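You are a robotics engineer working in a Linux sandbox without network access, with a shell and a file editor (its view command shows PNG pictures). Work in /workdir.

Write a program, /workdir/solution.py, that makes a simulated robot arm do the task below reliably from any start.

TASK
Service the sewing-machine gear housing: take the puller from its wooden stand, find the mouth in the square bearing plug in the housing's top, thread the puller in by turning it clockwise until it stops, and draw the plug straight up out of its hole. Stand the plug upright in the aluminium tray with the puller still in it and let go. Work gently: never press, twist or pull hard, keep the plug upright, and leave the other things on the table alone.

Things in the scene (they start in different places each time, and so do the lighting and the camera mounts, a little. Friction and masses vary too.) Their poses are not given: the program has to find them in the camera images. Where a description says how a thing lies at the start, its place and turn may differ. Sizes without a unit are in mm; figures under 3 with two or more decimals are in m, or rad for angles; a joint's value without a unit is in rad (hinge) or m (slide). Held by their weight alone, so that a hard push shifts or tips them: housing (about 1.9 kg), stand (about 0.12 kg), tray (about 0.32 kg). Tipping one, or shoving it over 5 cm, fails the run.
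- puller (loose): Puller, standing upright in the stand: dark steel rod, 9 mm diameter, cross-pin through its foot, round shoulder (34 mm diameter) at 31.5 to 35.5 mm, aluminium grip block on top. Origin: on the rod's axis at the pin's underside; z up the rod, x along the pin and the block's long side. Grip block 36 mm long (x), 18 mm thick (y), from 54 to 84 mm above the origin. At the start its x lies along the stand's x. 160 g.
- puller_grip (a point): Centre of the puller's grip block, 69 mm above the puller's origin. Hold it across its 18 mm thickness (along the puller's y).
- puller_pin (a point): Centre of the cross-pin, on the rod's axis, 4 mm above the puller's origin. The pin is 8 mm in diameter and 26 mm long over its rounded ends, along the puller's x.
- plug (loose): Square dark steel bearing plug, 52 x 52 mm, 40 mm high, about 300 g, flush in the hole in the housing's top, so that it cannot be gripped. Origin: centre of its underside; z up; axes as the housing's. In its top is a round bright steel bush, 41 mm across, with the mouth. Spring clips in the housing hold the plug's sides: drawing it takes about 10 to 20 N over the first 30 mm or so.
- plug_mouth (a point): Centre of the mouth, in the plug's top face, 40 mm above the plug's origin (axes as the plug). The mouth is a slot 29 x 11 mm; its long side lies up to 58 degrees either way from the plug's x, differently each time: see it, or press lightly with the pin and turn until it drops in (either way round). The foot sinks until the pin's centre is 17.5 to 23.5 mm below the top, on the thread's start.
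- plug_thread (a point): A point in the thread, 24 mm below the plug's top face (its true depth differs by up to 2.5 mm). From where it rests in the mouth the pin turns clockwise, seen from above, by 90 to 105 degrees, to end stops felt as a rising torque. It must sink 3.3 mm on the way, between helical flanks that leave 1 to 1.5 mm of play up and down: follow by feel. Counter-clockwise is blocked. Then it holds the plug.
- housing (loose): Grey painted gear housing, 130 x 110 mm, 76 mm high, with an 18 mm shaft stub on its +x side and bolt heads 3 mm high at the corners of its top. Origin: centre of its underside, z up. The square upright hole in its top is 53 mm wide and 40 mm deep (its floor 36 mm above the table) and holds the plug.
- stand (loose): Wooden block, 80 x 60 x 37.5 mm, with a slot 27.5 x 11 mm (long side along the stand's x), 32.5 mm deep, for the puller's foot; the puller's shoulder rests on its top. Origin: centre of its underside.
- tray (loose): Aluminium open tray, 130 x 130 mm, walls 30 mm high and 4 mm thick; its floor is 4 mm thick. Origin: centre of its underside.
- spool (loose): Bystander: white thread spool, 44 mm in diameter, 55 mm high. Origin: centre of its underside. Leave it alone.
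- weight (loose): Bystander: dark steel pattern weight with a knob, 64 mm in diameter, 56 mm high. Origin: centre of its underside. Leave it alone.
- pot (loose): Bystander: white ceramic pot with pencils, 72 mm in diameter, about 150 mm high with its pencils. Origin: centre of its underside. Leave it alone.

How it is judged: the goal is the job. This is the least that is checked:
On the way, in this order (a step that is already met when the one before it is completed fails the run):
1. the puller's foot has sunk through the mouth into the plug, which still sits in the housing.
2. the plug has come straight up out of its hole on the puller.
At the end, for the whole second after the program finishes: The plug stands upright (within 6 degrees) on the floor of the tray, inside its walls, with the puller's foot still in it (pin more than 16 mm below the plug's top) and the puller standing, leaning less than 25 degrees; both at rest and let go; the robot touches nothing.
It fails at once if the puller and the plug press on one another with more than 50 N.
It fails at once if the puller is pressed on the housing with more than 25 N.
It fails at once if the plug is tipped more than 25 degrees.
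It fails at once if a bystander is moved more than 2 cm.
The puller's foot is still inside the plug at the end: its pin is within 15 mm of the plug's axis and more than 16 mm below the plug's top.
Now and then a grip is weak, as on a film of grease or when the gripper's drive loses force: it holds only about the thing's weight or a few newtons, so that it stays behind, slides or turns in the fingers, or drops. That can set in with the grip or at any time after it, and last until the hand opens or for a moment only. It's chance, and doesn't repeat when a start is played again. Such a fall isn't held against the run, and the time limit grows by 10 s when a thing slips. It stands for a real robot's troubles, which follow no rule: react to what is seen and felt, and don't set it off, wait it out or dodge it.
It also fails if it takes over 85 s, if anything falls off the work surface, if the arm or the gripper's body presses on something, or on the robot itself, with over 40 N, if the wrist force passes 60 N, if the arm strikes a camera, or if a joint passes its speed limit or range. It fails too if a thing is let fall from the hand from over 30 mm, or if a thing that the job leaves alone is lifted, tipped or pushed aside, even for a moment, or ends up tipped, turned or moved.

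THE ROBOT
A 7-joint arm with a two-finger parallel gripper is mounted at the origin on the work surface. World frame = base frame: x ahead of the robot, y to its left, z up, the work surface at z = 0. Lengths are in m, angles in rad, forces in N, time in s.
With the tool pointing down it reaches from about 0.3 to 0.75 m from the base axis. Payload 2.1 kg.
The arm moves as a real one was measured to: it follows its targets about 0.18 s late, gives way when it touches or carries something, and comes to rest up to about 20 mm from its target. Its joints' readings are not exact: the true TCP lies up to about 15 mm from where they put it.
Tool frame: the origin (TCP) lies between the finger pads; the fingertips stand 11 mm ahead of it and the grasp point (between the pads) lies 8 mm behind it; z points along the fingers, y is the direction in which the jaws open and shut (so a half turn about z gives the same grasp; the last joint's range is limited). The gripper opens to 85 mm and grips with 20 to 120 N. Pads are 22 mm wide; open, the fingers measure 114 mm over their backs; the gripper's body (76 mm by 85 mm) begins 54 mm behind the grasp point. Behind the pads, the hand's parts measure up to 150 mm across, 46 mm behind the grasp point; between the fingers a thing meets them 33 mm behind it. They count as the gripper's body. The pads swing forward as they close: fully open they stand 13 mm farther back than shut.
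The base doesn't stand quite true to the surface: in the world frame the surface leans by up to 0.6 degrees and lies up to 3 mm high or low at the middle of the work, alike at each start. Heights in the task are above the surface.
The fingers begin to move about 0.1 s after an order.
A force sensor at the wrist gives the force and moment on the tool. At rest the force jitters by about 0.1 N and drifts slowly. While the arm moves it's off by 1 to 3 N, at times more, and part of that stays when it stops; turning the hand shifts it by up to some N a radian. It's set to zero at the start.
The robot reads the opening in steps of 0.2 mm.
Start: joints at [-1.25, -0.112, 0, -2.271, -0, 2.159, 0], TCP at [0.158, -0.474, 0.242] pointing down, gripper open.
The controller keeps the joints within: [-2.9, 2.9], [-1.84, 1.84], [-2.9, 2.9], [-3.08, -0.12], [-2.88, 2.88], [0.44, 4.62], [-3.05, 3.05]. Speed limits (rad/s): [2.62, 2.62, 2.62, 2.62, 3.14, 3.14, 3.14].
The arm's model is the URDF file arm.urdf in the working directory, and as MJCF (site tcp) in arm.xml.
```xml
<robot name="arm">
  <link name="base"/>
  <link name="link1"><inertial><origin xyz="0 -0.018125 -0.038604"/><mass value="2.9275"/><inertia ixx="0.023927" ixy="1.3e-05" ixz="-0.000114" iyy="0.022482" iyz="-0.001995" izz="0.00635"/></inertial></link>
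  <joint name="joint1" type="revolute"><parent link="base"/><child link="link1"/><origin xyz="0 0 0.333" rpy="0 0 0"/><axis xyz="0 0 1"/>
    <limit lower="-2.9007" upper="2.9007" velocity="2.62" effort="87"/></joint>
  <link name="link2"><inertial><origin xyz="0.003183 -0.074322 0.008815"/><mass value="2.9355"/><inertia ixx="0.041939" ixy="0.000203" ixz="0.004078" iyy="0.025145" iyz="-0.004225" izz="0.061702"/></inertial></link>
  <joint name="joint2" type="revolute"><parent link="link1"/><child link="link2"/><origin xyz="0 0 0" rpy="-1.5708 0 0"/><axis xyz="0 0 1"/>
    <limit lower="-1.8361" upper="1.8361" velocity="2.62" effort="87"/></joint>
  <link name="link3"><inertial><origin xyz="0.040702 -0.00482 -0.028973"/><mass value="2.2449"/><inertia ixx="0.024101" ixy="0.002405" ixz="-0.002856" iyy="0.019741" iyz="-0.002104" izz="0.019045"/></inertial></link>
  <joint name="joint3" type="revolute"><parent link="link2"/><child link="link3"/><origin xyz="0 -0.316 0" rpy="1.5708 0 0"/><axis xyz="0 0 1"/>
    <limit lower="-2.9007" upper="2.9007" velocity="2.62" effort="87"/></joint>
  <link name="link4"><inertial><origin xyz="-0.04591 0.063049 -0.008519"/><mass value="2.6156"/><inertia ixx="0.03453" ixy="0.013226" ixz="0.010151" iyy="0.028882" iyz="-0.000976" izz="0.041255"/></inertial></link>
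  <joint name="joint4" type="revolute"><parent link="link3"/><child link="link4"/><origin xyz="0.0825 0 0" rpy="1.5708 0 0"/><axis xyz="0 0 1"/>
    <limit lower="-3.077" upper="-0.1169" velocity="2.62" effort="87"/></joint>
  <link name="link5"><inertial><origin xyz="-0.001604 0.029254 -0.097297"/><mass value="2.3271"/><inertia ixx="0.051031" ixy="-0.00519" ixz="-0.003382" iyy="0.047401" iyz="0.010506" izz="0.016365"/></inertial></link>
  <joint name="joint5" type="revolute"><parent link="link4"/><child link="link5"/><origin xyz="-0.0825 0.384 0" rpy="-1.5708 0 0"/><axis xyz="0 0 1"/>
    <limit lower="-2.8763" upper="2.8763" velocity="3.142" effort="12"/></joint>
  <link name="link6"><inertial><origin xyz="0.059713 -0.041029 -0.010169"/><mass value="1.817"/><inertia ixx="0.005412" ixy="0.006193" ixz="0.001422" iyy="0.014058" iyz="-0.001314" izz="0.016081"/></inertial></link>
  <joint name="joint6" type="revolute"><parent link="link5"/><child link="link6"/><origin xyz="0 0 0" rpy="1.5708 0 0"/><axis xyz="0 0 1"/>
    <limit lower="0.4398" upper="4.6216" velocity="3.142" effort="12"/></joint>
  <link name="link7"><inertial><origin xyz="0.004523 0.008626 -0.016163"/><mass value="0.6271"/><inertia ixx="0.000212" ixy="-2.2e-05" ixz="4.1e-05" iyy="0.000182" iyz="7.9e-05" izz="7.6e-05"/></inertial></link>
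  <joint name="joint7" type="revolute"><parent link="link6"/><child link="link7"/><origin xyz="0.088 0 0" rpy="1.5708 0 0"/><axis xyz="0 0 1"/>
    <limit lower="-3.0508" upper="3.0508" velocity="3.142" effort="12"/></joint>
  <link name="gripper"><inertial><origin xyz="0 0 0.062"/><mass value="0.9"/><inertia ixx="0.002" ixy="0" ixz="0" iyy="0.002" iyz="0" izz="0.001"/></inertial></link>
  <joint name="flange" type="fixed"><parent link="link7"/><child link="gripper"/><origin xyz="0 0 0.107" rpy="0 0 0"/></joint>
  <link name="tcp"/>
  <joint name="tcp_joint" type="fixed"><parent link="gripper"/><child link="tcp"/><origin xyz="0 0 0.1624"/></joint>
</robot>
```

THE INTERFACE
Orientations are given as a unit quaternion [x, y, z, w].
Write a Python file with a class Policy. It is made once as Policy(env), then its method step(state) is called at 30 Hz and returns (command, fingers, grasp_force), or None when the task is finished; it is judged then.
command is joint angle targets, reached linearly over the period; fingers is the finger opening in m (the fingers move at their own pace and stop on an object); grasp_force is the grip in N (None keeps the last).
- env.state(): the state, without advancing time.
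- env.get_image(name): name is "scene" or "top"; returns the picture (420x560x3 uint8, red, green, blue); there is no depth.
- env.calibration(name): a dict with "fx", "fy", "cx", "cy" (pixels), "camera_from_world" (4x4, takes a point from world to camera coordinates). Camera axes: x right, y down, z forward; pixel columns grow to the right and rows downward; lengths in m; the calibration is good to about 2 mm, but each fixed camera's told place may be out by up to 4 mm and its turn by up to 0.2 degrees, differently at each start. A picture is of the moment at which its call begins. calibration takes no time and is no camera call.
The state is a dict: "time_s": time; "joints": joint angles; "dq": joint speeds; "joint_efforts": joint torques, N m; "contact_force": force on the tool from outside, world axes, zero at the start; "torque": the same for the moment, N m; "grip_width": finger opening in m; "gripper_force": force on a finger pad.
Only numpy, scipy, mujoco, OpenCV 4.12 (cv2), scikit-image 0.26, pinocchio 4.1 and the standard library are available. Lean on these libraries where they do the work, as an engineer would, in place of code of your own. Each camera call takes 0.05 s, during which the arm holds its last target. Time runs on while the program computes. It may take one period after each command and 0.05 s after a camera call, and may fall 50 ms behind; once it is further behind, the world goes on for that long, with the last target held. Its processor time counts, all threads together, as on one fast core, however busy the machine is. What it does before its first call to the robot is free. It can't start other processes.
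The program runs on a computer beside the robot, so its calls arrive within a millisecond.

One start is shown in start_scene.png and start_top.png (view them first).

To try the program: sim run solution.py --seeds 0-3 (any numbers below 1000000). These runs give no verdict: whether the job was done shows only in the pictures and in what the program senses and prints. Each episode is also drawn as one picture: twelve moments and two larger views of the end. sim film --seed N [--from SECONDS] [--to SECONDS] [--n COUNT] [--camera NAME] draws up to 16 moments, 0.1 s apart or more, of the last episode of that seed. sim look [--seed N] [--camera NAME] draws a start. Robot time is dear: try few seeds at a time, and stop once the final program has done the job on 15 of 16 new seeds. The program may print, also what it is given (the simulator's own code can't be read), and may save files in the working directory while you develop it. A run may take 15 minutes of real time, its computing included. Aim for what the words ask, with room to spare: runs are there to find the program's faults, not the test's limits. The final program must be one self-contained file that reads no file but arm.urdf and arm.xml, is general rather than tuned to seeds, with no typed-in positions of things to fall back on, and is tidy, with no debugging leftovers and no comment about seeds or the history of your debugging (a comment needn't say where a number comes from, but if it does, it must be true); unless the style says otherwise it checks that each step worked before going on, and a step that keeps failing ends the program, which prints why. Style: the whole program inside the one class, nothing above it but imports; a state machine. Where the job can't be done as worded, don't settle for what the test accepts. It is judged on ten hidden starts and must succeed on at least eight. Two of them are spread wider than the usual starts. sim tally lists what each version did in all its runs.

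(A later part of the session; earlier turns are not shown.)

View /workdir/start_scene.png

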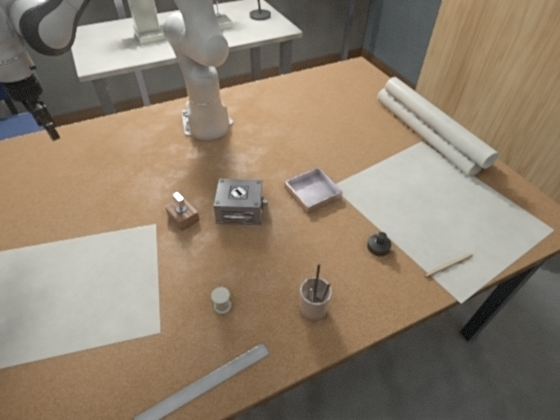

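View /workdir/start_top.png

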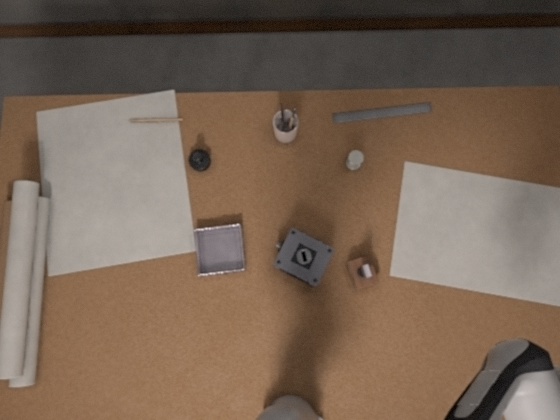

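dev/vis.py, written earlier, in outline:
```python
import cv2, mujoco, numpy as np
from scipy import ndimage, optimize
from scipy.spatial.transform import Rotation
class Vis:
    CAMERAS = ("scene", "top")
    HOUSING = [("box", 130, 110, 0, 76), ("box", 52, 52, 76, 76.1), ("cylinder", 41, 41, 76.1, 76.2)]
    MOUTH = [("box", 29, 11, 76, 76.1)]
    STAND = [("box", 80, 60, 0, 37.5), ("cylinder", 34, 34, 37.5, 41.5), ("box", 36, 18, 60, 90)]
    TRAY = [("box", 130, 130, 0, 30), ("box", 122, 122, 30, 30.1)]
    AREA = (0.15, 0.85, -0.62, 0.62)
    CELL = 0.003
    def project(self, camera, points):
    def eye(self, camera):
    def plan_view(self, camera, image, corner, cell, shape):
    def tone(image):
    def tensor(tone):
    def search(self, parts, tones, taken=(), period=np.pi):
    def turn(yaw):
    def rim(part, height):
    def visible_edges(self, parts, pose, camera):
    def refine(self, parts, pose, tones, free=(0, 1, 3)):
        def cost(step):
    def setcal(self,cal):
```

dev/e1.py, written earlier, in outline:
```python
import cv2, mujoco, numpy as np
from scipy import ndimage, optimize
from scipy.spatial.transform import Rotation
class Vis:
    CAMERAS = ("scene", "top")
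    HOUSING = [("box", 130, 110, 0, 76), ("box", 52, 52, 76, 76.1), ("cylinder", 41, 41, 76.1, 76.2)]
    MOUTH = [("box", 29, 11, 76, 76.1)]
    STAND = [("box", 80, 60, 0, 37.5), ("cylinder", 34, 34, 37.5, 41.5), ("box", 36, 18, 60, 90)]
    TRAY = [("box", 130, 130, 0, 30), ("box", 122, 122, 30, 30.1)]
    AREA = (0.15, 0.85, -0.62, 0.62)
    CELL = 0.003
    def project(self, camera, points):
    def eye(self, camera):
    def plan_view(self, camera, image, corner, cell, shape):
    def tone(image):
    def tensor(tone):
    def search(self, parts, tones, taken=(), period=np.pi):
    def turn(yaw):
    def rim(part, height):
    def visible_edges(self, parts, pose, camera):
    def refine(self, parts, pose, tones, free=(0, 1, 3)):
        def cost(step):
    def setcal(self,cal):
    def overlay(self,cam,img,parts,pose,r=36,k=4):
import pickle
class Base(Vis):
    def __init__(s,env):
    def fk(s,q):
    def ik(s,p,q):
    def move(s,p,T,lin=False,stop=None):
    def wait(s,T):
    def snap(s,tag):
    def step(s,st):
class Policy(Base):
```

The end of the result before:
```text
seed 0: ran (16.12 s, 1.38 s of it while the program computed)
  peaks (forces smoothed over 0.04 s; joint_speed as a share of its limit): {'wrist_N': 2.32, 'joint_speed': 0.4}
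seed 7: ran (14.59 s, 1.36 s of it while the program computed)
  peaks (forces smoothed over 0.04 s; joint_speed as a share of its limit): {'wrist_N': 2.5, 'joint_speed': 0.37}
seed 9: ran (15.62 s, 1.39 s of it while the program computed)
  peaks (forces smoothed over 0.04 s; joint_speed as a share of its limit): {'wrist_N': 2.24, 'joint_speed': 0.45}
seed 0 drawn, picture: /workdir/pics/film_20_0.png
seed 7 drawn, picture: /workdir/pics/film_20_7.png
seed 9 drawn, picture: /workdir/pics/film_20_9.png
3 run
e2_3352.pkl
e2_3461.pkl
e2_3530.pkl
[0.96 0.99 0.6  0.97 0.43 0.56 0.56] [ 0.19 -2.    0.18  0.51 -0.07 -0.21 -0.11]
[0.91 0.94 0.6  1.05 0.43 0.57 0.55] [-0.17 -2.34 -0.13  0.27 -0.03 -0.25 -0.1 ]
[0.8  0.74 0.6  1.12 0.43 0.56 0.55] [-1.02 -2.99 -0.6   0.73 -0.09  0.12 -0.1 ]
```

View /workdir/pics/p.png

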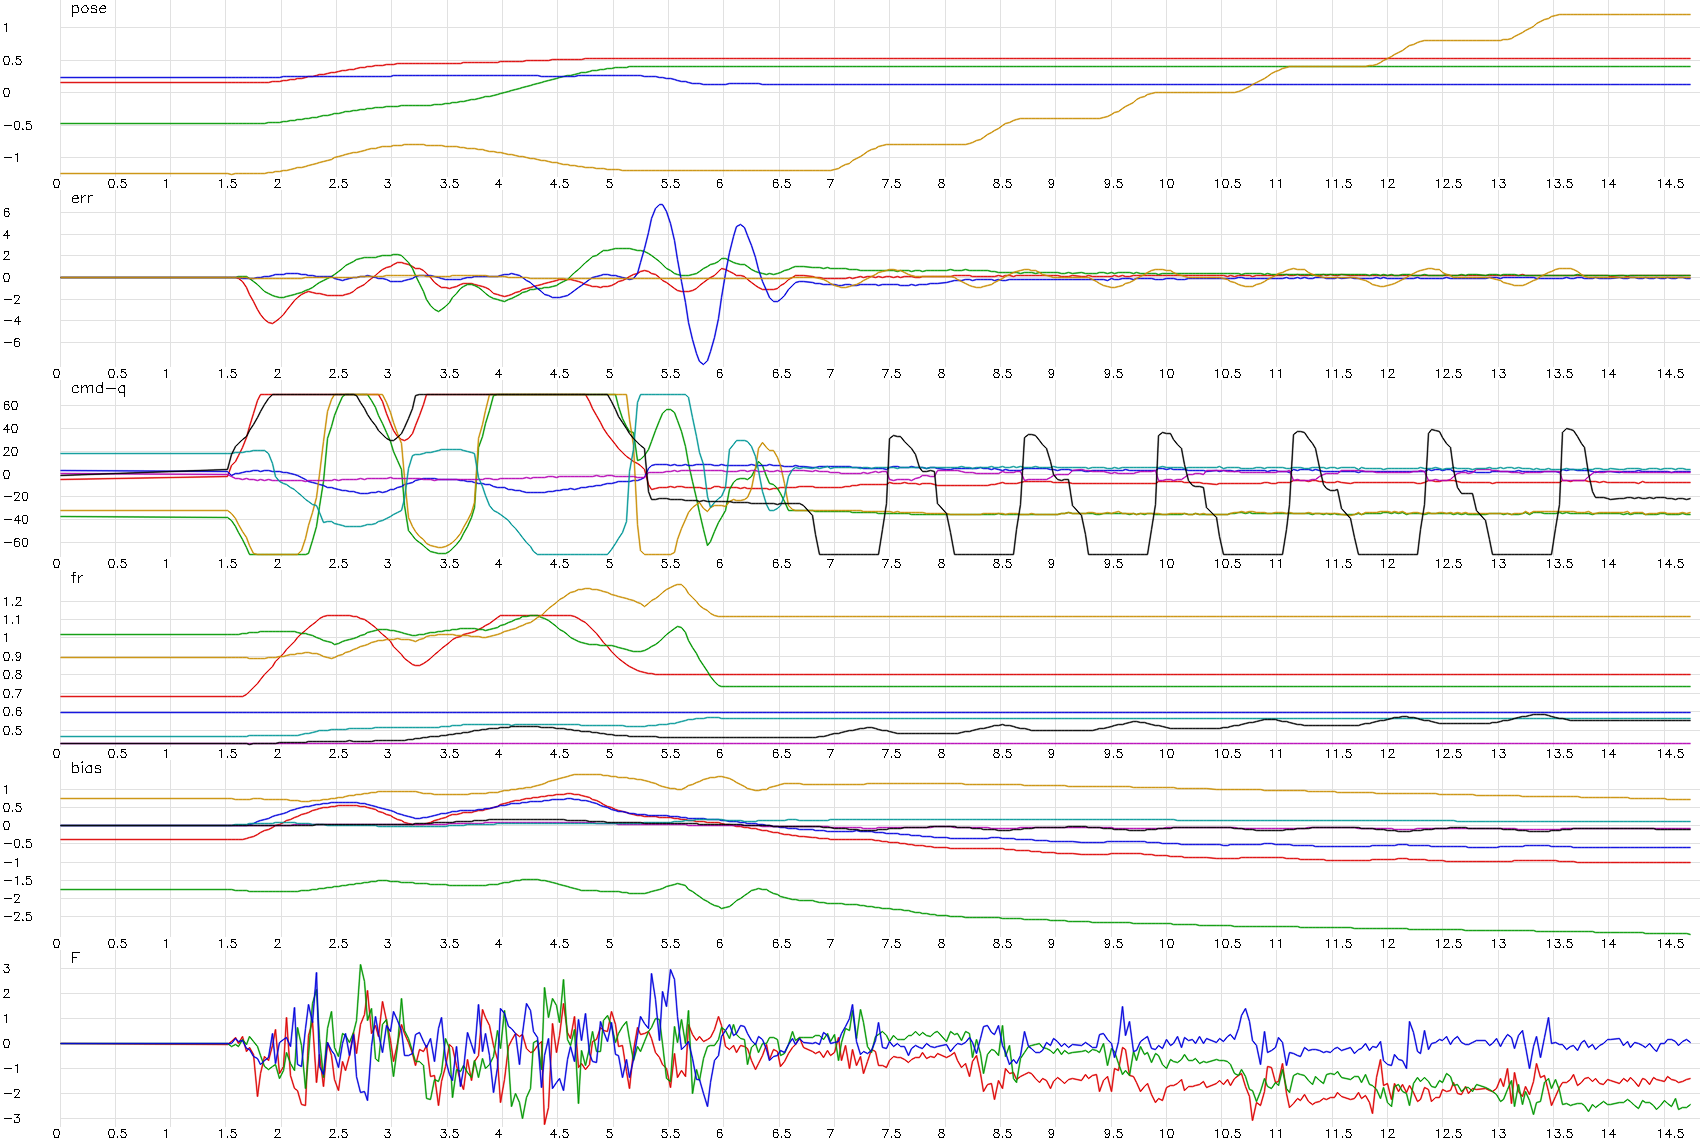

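```bash
cd /workdir; cat > dev/sight.py <<'E'
from vis import *
class S(Vis):
    P=dict(pad=7.5,iw=38,it=9,fw=25,ft=12,cw=25,ct=11,blur=.8,bw=15,bt=5,bl=14,top=62)
    def hand_solids(self, opening):
        P=self.P
        half = opening * 500
        swing = np.array([half - 5.7, -np.sqrt(57.5 ** 2 - (half - 5.7) ** 2)])
        root = np.array([13.2, 90.7]); knuckle = root + swing; heel = knuckle + [18, 6.5]
        a = np.arctan2(-swing[1], swing[0]) - 0.99
        elbow = np.array([30.6, 96.7]) + 31.7 * np.array([np.cos(a), -np.sin(a)])
        tip = knuckle[1] - 44.5
        bars = [(0,(half + P['pad']/2, tip), (half + P['pad']/2, tip + 37.5), 22, P['pad']),
                (1,root, knuckle, P['iw'], P['it']), (2,(half + 4, tip + 39), heel, P['fw'], P['ft']), (3,heel, elbow, P['cw'], P['ct']),
                (0,(half+P['pad']+P['bt']/2,tip+37.5-P['bl']),(half+P['pad']+P['bt']/2,tip+40),P['bw'],P['bt'])]
        out=[]
        for g,a,b,w,t in bars:
            for s in(-1,1):
                a,b=np.array(a),np.array(b);m=(a+b)/2;d=b-a
                out.append((g if g==0 else g*2+(s>0),f'type="box" pos="0 {s*m[0]} {m[1]}" zaxis="0 {s*d[0]} {d[1]}" size="{w/2} {t/2} {np.hypot(*d)/2}"'))
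        out.append((-1,f'type="box" pos="0 0 {P["top"]+45}" size="22 42 35"'))
        out.append((-1,f'type="cylinder" pos="0 0 150" size="42 55"'))
        return out
    def sight(self, solids, pose, focus, image, backdrop, reach=9, dbg=False):
        r,fine=22,2
        centre=np.rint(self.project('scene',pose[:3]+[0,0,focus]))
        ticks=(np.arange((2*r+1)*fine)+.5)/fine-.5-r
        u,v=np.meshgrid(ticks+centre[0],ticks+centre[1])
        rays=np.dstack([u,v,np.ones_like(u)]).reshape(-1,3)@np.linalg.inv(self.lens['scene'][:,:3]).T@self.turn(pose[3])
        rays/=np.linalg.norm(rays,axis=1)[:,None]
        eye=(self.eye('scene')-pose[:3])@self.turn(pose[3])*1000
        m=mujoco.MjModel.from_xml_string('<mujoco><worldbody>%s</worldbody></mujoco>'%''.join(f'<geom {s}/>' for _,s in solids));d=mujoco.MjData(m);mujoco.mj_kinematics(m,d)
        n=len(rays);ids=np.zeros(n,np.int32);normals=np.zeros(3*n)
        mujoco.mj_multiRay(m,d,eye,rays.ravel(),None,True,-1,ids,np.zeros(n),normals,n,1e4)
        normals=normals.reshape(-1,3)
        group=np.array([g for g,_ in solids]+[-2])[ids]
        def soften(a): return cv2.GaussianBlur(cv2.resize(a.reshape(u.shape).astype(np.float32),(2*r+1,)*2,interpolation=cv2.INTER_AREA),(0,0),self.P['blur'])
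        face=abs(np.einsum('nij,ni->nj',d.geom_xmat[ids].reshape(-1,3,3),normals))**2
        layers=[soften((group==g)*f) for g in np.unique(group[group>=0]) for f in face.T]
        clear=soften(group==-2)
        key=soften((group==0)|(group>=10))>.3
        keep=(ndimage.distance_transform_edt(~key)<=self.P.get('ring',5))&(soften(group==-1)<.05)
        A=np.array([l[keep] for l in layers if l[keep].sum()>1]).T.astype(float);clear=clear[keep]
        px=np.argwhere(keep)[:,::-1]-r;Q=np.linalg.qr(A)[0]
        shade=clear[:,None]*np.c_[np.ones(len(px)),px/r]
        image,backdrop=image.astype(np.float32),backdrop.astype(np.float32)
        def misfit(shift,full=False):
            at=(px+centre+shift).astype(np.float32)[None]
            I,B=(cv2.remap(i,at,None,cv2.INTER_CUBIC)[0] for i in(image,backdrop))
            X=np.concatenate([B[:,:,None]*shade[:,None],I[:,:,None]],2)
            Y=X.reshape(len(X),-1);Y=Y-Q@(Q.T@Y);res=[]
            for Z in(X.reshape(-1,4),Y.reshape(-1,4)):
                G=Z.T@Z;c=np.linalg.solve(G[:3,:3],G[:3,3]);res.append(G[3,3]-G[3,:3]@c)
            if full:
                o=np.zeros((2,2*r+1,2*r+1,3));o[0][keep]=I;o[1][keep]=I-(Z@np.r_[-c,1]).reshape(-1,3);return np.vstack(o).clip(0,255).astype('uint8')
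            return res[1]/res[0]
        grid=np.mgrid[-reach:reach+.1:1.5,-reach:reach+.1:1.5].reshape(2,-1).T
        s0=min(grid,key=misfit)
        fit=optimize.minimize(misfit,s0,method='Nelder-Mead',options=dict(initial_simplex=s0+np.array([[0,0],[.7,0],[0,.7]]),xatol=.04,fatol=1))
        ray=np.linalg.solve(self.lens['scene'][:,:3],np.r_[self.project('scene',pose[:3]+[0,0,focus])+fit.x,1]);e=self.eye('scene')
        p=e+ray*(pose[2]+focus-e[2])/ray[2]
        return p[:2]-pose[:2],fit.fun,misfit(fit.x,True) if dbg else None
E
cat > dev/t2.py <<'E'
import sys,glob,pickle,time;sys.path.insert(0,'dev')
from sight import *
from e1 import Base
np.set_printoptions(precision=2,suppress=True,linewidth=200)
b=Base(None);rows=[];items=[]
for f in sorted(glob.glob('data/e2_*')):
  D=pickle.load(open(f,'rb'));v=S();v.setcal(D['cal']);r=[];t=time.time()
  for tag,st,im in D['pics'][1:]:
    x,R,_=b.fk(st['joints']);p=np.r_[x,np.arctan2(R[1,0],R[0,0])]
    d,c,o=v.sight(v.hand_solids(st['grip_width']),p,0,im['scene'],D['pics'][0][2]['scene'],dbg=True);print(d*1e3,'%.3f'%c,end=' | ');r.append(o)
    items.append((v,st['grip_width'],p,d,im['scene'],D['pics'][0][2]['scene']))
  print((time.time()-t)/8);rows.append(np.hstack(r))
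cv2.imwrite('pics/z.png',cv2.resize(np.vstack(rows)[...,::-1],None,fx=5,fy=5,interpolation=cv2.INTER_NEAREST))
E
OMP_NUM_THREADS=1 python3 dev/t2.py
```

View /workdir/pics/z.png

```text
[ 36.67 -45.67] 0.002 | [ 21.73 -47.32] 0.000 | [37.09 13.73] 0.011 | [33.37 11.63] 0.009 | [35.83 10.19] 0.011 | [47.5   7.91] 0.008 | [49.26 14.66] 0.011 | [ 19.34 -32.59] 0.001 | 0.02346774935722351
[ 34.7 -26.5] 0.011 | [ 29.44 -22.31] 0.012 | [85.78 20.35] 0.001 | [ 60.24 -48.69] 0.002 | [41.29 17.72] 0.000 | [  45.06 -104.59] 0.000 | [ 39.61 -21.35] 0.023 | [55.26  6.16] 0.000 | 0.021314680576324463
[ 44.29 -36.87] 0.003 | [30.09  0.96] 0.003 | [ 49.38 -15.57] 0.006 | [137.44  25.27] 0.000 | [67.7 18.4] 0.000 | [52.25  5.29] 0.001 | [  8.79 -36.91] 0.013 | [65.53  2.98] 0.000 | 0.021616339683532715
```

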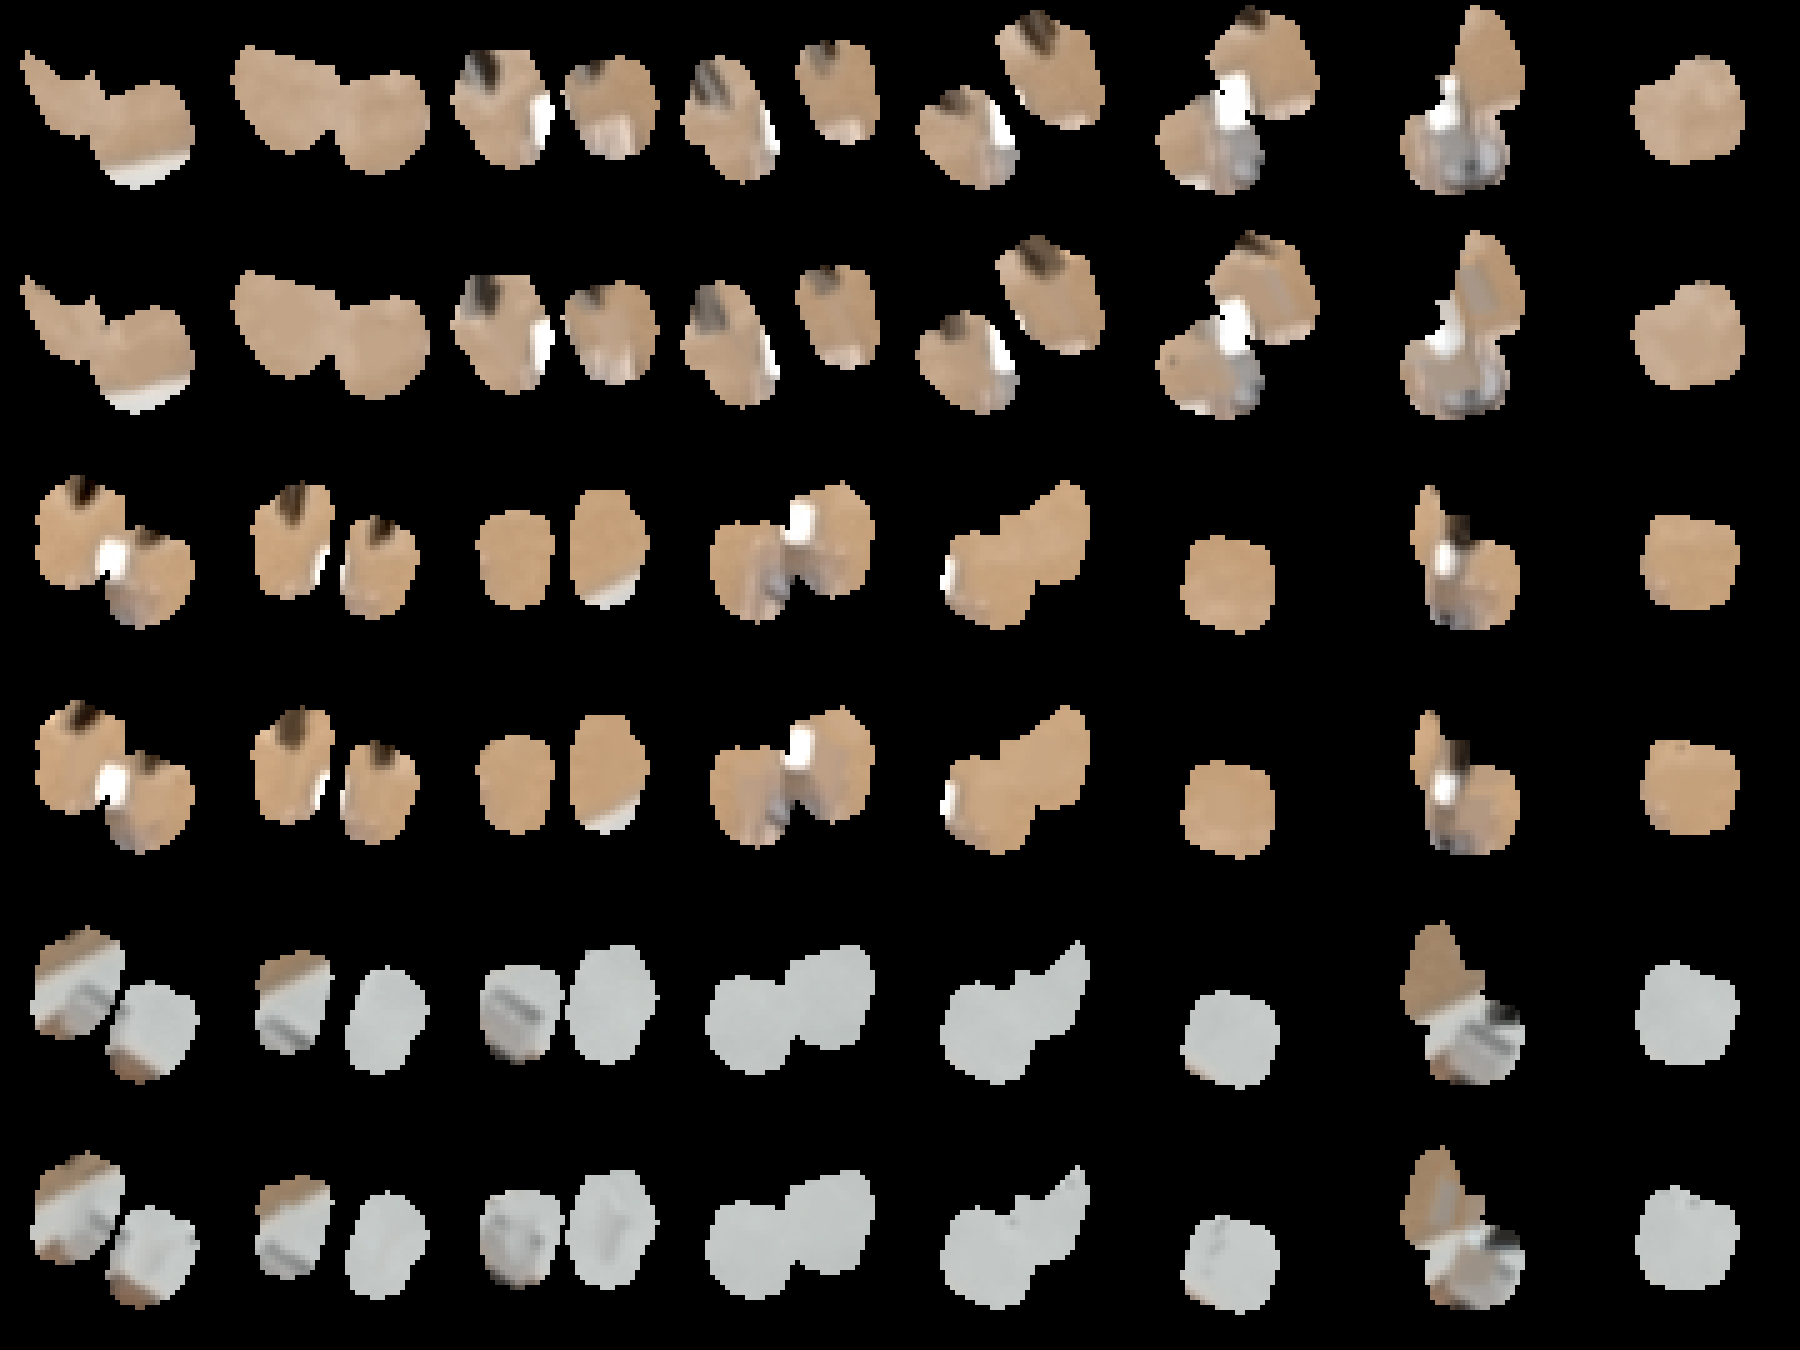

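```bash
cd /workdir; sed -i 's|return res\[1\]/res\[0\]|return res[1]/((I-B*(I*B).sum()/(B*B).sum())**2).sum()|' dev/sight.py; OMP_NUM_THREADS=1 python3 dev/t2.py
```

View /workdir/pics/z.png

```text
[-3.49  8.7 ] 0.082 | [-0.48  7.47] 0.047 | [0.52 7.62] 0.087 | [32.06 11.43] 0.088 | [34.73 10.04] 0.071 | [-1.65  7.87] 0.057 | [-3.1   6.91] 0.118 | [-1.48  7.86] 0.057 | 0.024568527936935425
[-6.27 -0.66] 0.064 | [ 28.38 -21.7 ] 0.057 | [ 27.6 -24.5] 0.052 | [ 29.9  -26.66] 0.062 | [ 26.28 -31.11] 0.036 | [-7.71  1.51] 0.048 | [-7.68 -0.16] 0.106 | [-6.19 -1.67] 0.063 | 0.022330373525619507
[-9.43  1.98] 0.055 | [-11.62   3.67] 0.145 | [-9.09  0.81] 0.122 | [-8.24 -0.11] 0.064 | [-9.09  0.44] 0.040 | [-7.55 -1.78] 0.069 | [-9.01 -2.18] 0.037 | [ 16.29 -28.78] 0.083 | 0.021699756383895874
```

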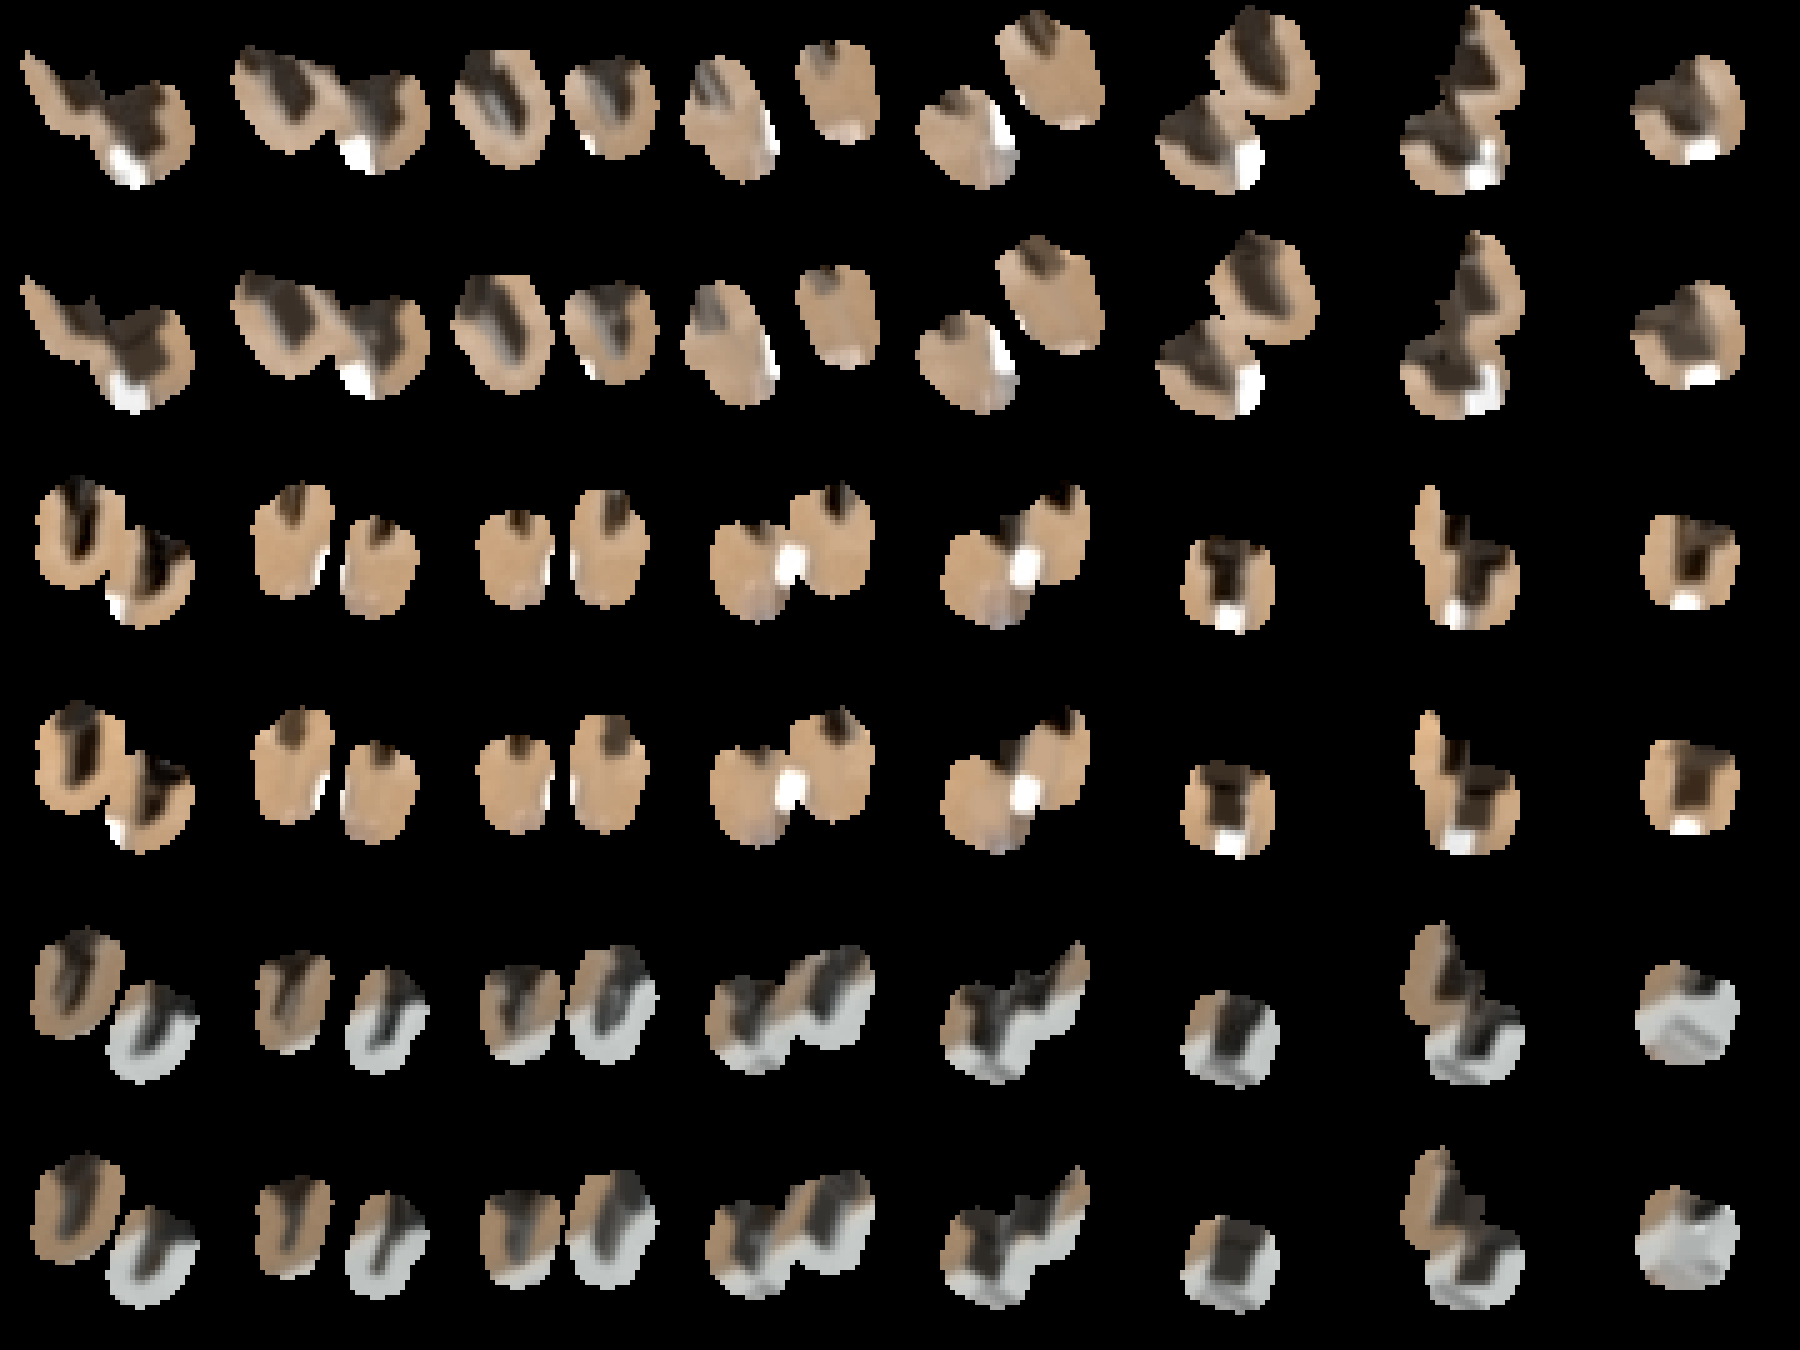

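```bash
cd /workdir; python3 - <<'E'
s=open('dev/sight.py').read()
s=s.replace("""        grid=np.mgrid[-reach:reach+.1:1.5,-reach:reach+.1:1.5].reshape(2,-1).T
        s0=min(grid,key=misfit)
""","""        now,then=(cv2.getRectSubPix(i,(2*(r+reach)+1,)*2,tuple(centre)) for i in(image,backdrop))
        change=np.minimum(abs(now-then).sum(2)/(np.maximum(now,then).sum(2)+30),.6)
        match=cv2.matchTemplate(change,1-soften(group==-2),cv2.TM_CCOEFF,mask=keep.astype('uint8'))
        s0=np.array(cv2.minMaxLoc(match)[3],float)-reach
""").replace("r,fine=22,2","r,fine=26,3").replace("top=62)","top=62,ring=9,tip=0,padw=22,ky=0,kz=0,hy=0,hz=0,fz=0)")
s=s.replace("(half + P['pad']/2, tip), (half + P['pad']/2, tip + 37.5), 22,","(half + P['pad']/2, tip+P['tip']), (half + P['pad']/2, tip + 37.5), P['padw'],").replace("(1,root, knuckle,","(1,root, knuckle+[P['ky'],P['kz']],").replace("knuckle + [18, 6.5]","knuckle + [18+P['hy'], 6.5+P['hz']]").replace("tip + 39)","tip + 39+P['fz'])")
open('dev/sight.py','w').write(s)
E
cat > dev/t3.py <<'E'
exec(open('dev/t2.py').read())
from multiprocessing import Pool
def one(a):
    i,P=a;v,w,p,d,im,bg=items[i];v.P=P;d,c,_=v.sight(v.hand_solids(w),p,0,im,bg);return np.r_[d*1e3,c]
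with Pool(4) as pool:
  def ev(P):
    R=np.array(pool.map(one,[(i,P) for i in range(24)])).reshape(3,8,3);return R[...,2].mean()*100+.5*R[...,:2].std(1).mean(),R
  P=dict(S.P);best,R=ev(P)
  for it in range(4):
    for k in 'blur pad padw iw it fw ft cw ct bw bt bl ky kz hy hz fz'.split():
      st=(.1 if k=='blur' else 2)/(1 if it<2 else 2)
      for sg in(1,-1):
        while P[k]+sg*st>0 or k in('ky','kz','hy','hz','fz'):
          Q=dict(P);Q[k]+=sg*st;c,r=ev(Q)
          if c<best-1e-3:best,P,R=c,Q,r
          else:break
    print(best,P,R[...,:2].std(1).ravel(),R.mean(1).ravel())
  print(R.transpose(0,2,1))
E
time OMP_NUM_THREADS=1 python3 dev/t3.py
```

```text
[-3.51  7.88] 0.077 | [0.16 7.27] 0.063 | [0.46 7.73] 0.075 | [-2.85  8.12] 0.137 | [-0.69  7.59] 0.101 | [-0.26  7.95] 0.070 | [-3.04  7.25] 0.123 | [-2.13  6.54] 0.053 | 0.015586614608764648
[-6.57  0.05] 0.061 | [-7.07  1.64] 0.098 | [-8.48  0.17] 0.099 | [-5.16 -0.14] 0.059 | [-5.78  0.11] 0.095 | [-7.69  1.68] 0.039 | [-7.16 -0.51] 0.086 | [-6.11 -0.91] 0.052 | 0.013384461402893066
[-9.03  0.11] 0.064 | [-8.34 -0.22] 0.114 | [-9.46  0.78] 0.116 | [-8.27 -0.05] 0.072 | [-8.72  0.63] 0.039 | [-7.65 -1.97] 0.057 | [-8.77 -2.02] 0.039 | [-10.04  -0.99] 0.117 | 0.013484477996826172
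5.204858362623767 {'pad': 7.5, 'iw': 26.0, 'it': 9, 'fw': 17.0, 'ft': 12, 'cw': 25, 'ct': 11, 'blur': 1.0, 'bw': 15, 'bt': 5, 'bl': 28.0, 'top': 62, 'ring': 9, 'tip': 0, 'padw': 18.0, 'ky': 0, 'kz': -2.0, 'hy': 2.0, 'hz': 0, 'fz': 4.0} [1.02 0.2  0.73 0.82 0.94 1.  ] [-0.92  7.81  0.05 -6.   -0.13  0.05 -8.22 -1.26  0.04]
4.796940663186727 {'pad': 7.5, 'iw': 24.0, 'it': 9, 'fw': 17.0, 'ft': 12, 'cw': 23.0, 'ct': 11, 'blur': 0.8, 'bw': 13.0, 'bt': 5, 'bl': 30.0, 'top': 62, 'ring': 9, 'tip': 0, 'padw': 18.0, 'ky': 0, 'kz': -4.0, 'hy': 2.0, 'hz': -2.0, 'fz': 6.0} [1.05 0.28 0.71 0.67 0.86 0.89] [-1.21  7.72  0.05 -6.29  0.01  0.04 -8.51 -0.64  0.04]
4.617377944386916 {'pad': 7.5, 'iw': 24.0, 'it': 9, 'fw': 15.0, 'ft': 12, 'cw': 23.0, 'ct': 9.0, 'blur': 0.8500000000000001, 'bw': 12.0, 'bt': 5, 'bl': 30.0, 'top': 62, 'ring': 9, 'tip': 0, 'padw': 17.0, 'ky': 0, 'kz': -4.0, 'hy': 2.0, 'hz': -3.0, 'fz': 5.0} [0.87 0.25 0.67 0.57 0.94 0.82] [-1.15  7.73  0.05 -6.21 -0.07  0.04 -8.52 -0.61  0.04]
4.5687638384423055 {'pad': 7.5, 'iw': 24.0, 'it': 9, 'fw': 15.0, 'ft': 12, 'cw': 23.0, 'ct': 9.0, 'blur': 0.9000000000000001, 'bw': 12.0, 'bt': 5, 'bl': 30.0, 'top': 62, 'ring': 9, 'tip': 0, 'padw': 17.0, 'ky': 0, 'kz': -4.0, 'hy': 1.0, 'hz': -3.0, 'fz': 5.0} [0.78 0.24 0.68 0.5  0.92 0.83] [-0.93  7.71  0.05 -6.04 -0.14  0.04 -8.28 -0.84  0.04]
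[[[-1.39 -0.51 -0.02  0.04 -0.35 -1.28 -2.18 -1.75]
  [ 7.93  7.87  7.3   7.7   8.01  7.7   7.36  7.8 ]
  [ 0.05  0.04  0.04  0.06  0.04  0.04  0.08  0.02]]

 [[-6.19 -5.48 -5.59 -5.32 -6.29 -7.63 -5.72 -6.09]
  [-0.54 -0.32 -0.37  0.01 -0.54  1.01 -0.51  0.18]
  [ 0.03  0.04  0.04  0.03  0.05  0.03  0.08  0.03]]

 [[-8.57 -7.67 -7.78 -8.55 -8.62 -6.45 -8.72 -9.84]
  [-1.   -1.59 -0.58 -0.64  0.21 -2.43 -0.91  0.22]
  [ 0.03  0.03  0.05  0.05  0.03  0.02  0.03  0.06]]]

real	0m17.249s
user	1m0.760s
sys	0m0.676s
```

```bash
cd /workdir; python3 - <<'E'
s=open('dev/sight.py').read()
s=s.replace("I,B=(cv2.remap(i,at,None,cv2.INTER_CUBIC)[0] for i in(image,backdrop))","I,B=(255*(cv2.remap(i,at,None,cv2.INTER_CUBIC)[0].clip(0)/255)**GAMMA for i in(image,backdrop))").replace("class S(","import os;GAMMA=float(os.environ.get('G',1))\nclass S(")
open('dev/sight.py','w').write(s)
E
for G in 1.6 2.2; do G=$G OMP_NUM_THREADS=1 python3 dev/t3.py | tail -12; done
```

```text
4.474823806871872 {'pad': 7.5, 'iw': 24.0, 'it': 11.0, 'fw': 17.0, 'ft': 12, 'cw': 24.0, 'ct': 9.0, 'blur': 0.8, 'bw': 13.0, 'bt': 5, 'bl': 30.0, 'top': 62, 'ring': 9, 'tip': 0, 'padw': 18.0, 'ky': 0, 'kz': -4.0, 'hy': 2.0, 'hz': -3.0, 'fz': 5.0} [0.64 0.22 0.47 0.51 0.89 0.91] [-1.06  7.73  0.05 -5.89 -0.32  0.04 -8.22 -1.01  0.03]
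[[[-1.57 -0.43 -0.24 -0.36 -0.76 -1.36 -2.01 -1.73]
  [ 8.09  7.87  7.54  7.65  7.93  7.72  7.33  7.75]
  [ 0.07  0.05  0.05  0.06  0.03  0.03  0.09  0.02]]

 [[-6.02 -5.5  -5.65 -5.51 -6.3  -6.86 -5.38 -5.88]
  [-0.57 -0.79 -0.3  -0.27 -0.73  0.83 -0.73 -0.02]
  [ 0.03  0.04  0.04  0.03  0.05  0.03  0.12  0.02]]

 [[-8.71 -7.89 -7.74 -8.46 -8.32 -6.42 -8.48 -9.76]
  [-0.75 -1.22 -0.92 -0.71 -0.32 -3.09 -1.32  0.22]
  [ 0.02  0.03  0.04  0.04  0.02  0.02  0.02  0.06]]]
4.8624908955019785 {'pad': 7.5, 'iw': 25.0, 'it': 12.0, 'fw': 19.0, 'ft': 12, 'cw': 25.0, 'ct': 8.0, 'blur': 0.75, 'bw': 14.0, 'bt': 5, 'bl': 31.0, 'top': 62, 'ring': 9, 'tip': 0, 'padw': 19.0, 'ky': 1.0, 'kz': -6.0, 'hy': 2.0, 'hz': -3.0, 'fz': 8.0} [0.6  0.42 0.5  0.43 0.91 0.96] [-0.97  7.74  0.05 -5.57 -0.42  0.05 -7.92 -1.43  0.03]
[[[-1.35 -0.31 -0.43 -0.38 -0.71 -1.08 -2.18 -1.27]
  [ 8.56  8.14  7.58  7.63  7.77  7.6   7.02  7.62]
  [ 0.11  0.04  0.04  0.05  0.03  0.03  0.11  0.02]]

 [[-5.7  -5.23 -5.27 -5.28 -6.3  -6.38 -4.84 -5.6 ]
  [-0.46 -0.77 -0.55 -0.45 -0.92  0.54 -0.66 -0.12]
  [ 0.03  0.04  0.04  0.03  0.04  0.03  0.17  0.02]]

 [[-8.35 -7.68 -7.93 -8.38 -8.3  -5.86 -7.63 -9.22]
  [-1.16 -1.35 -0.99 -1.15 -0.9  -3.73 -1.87 -0.28]
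  [ 0.02  0.03  0.04  0.03  0.02  0.02  0.02  0.07]]]
```

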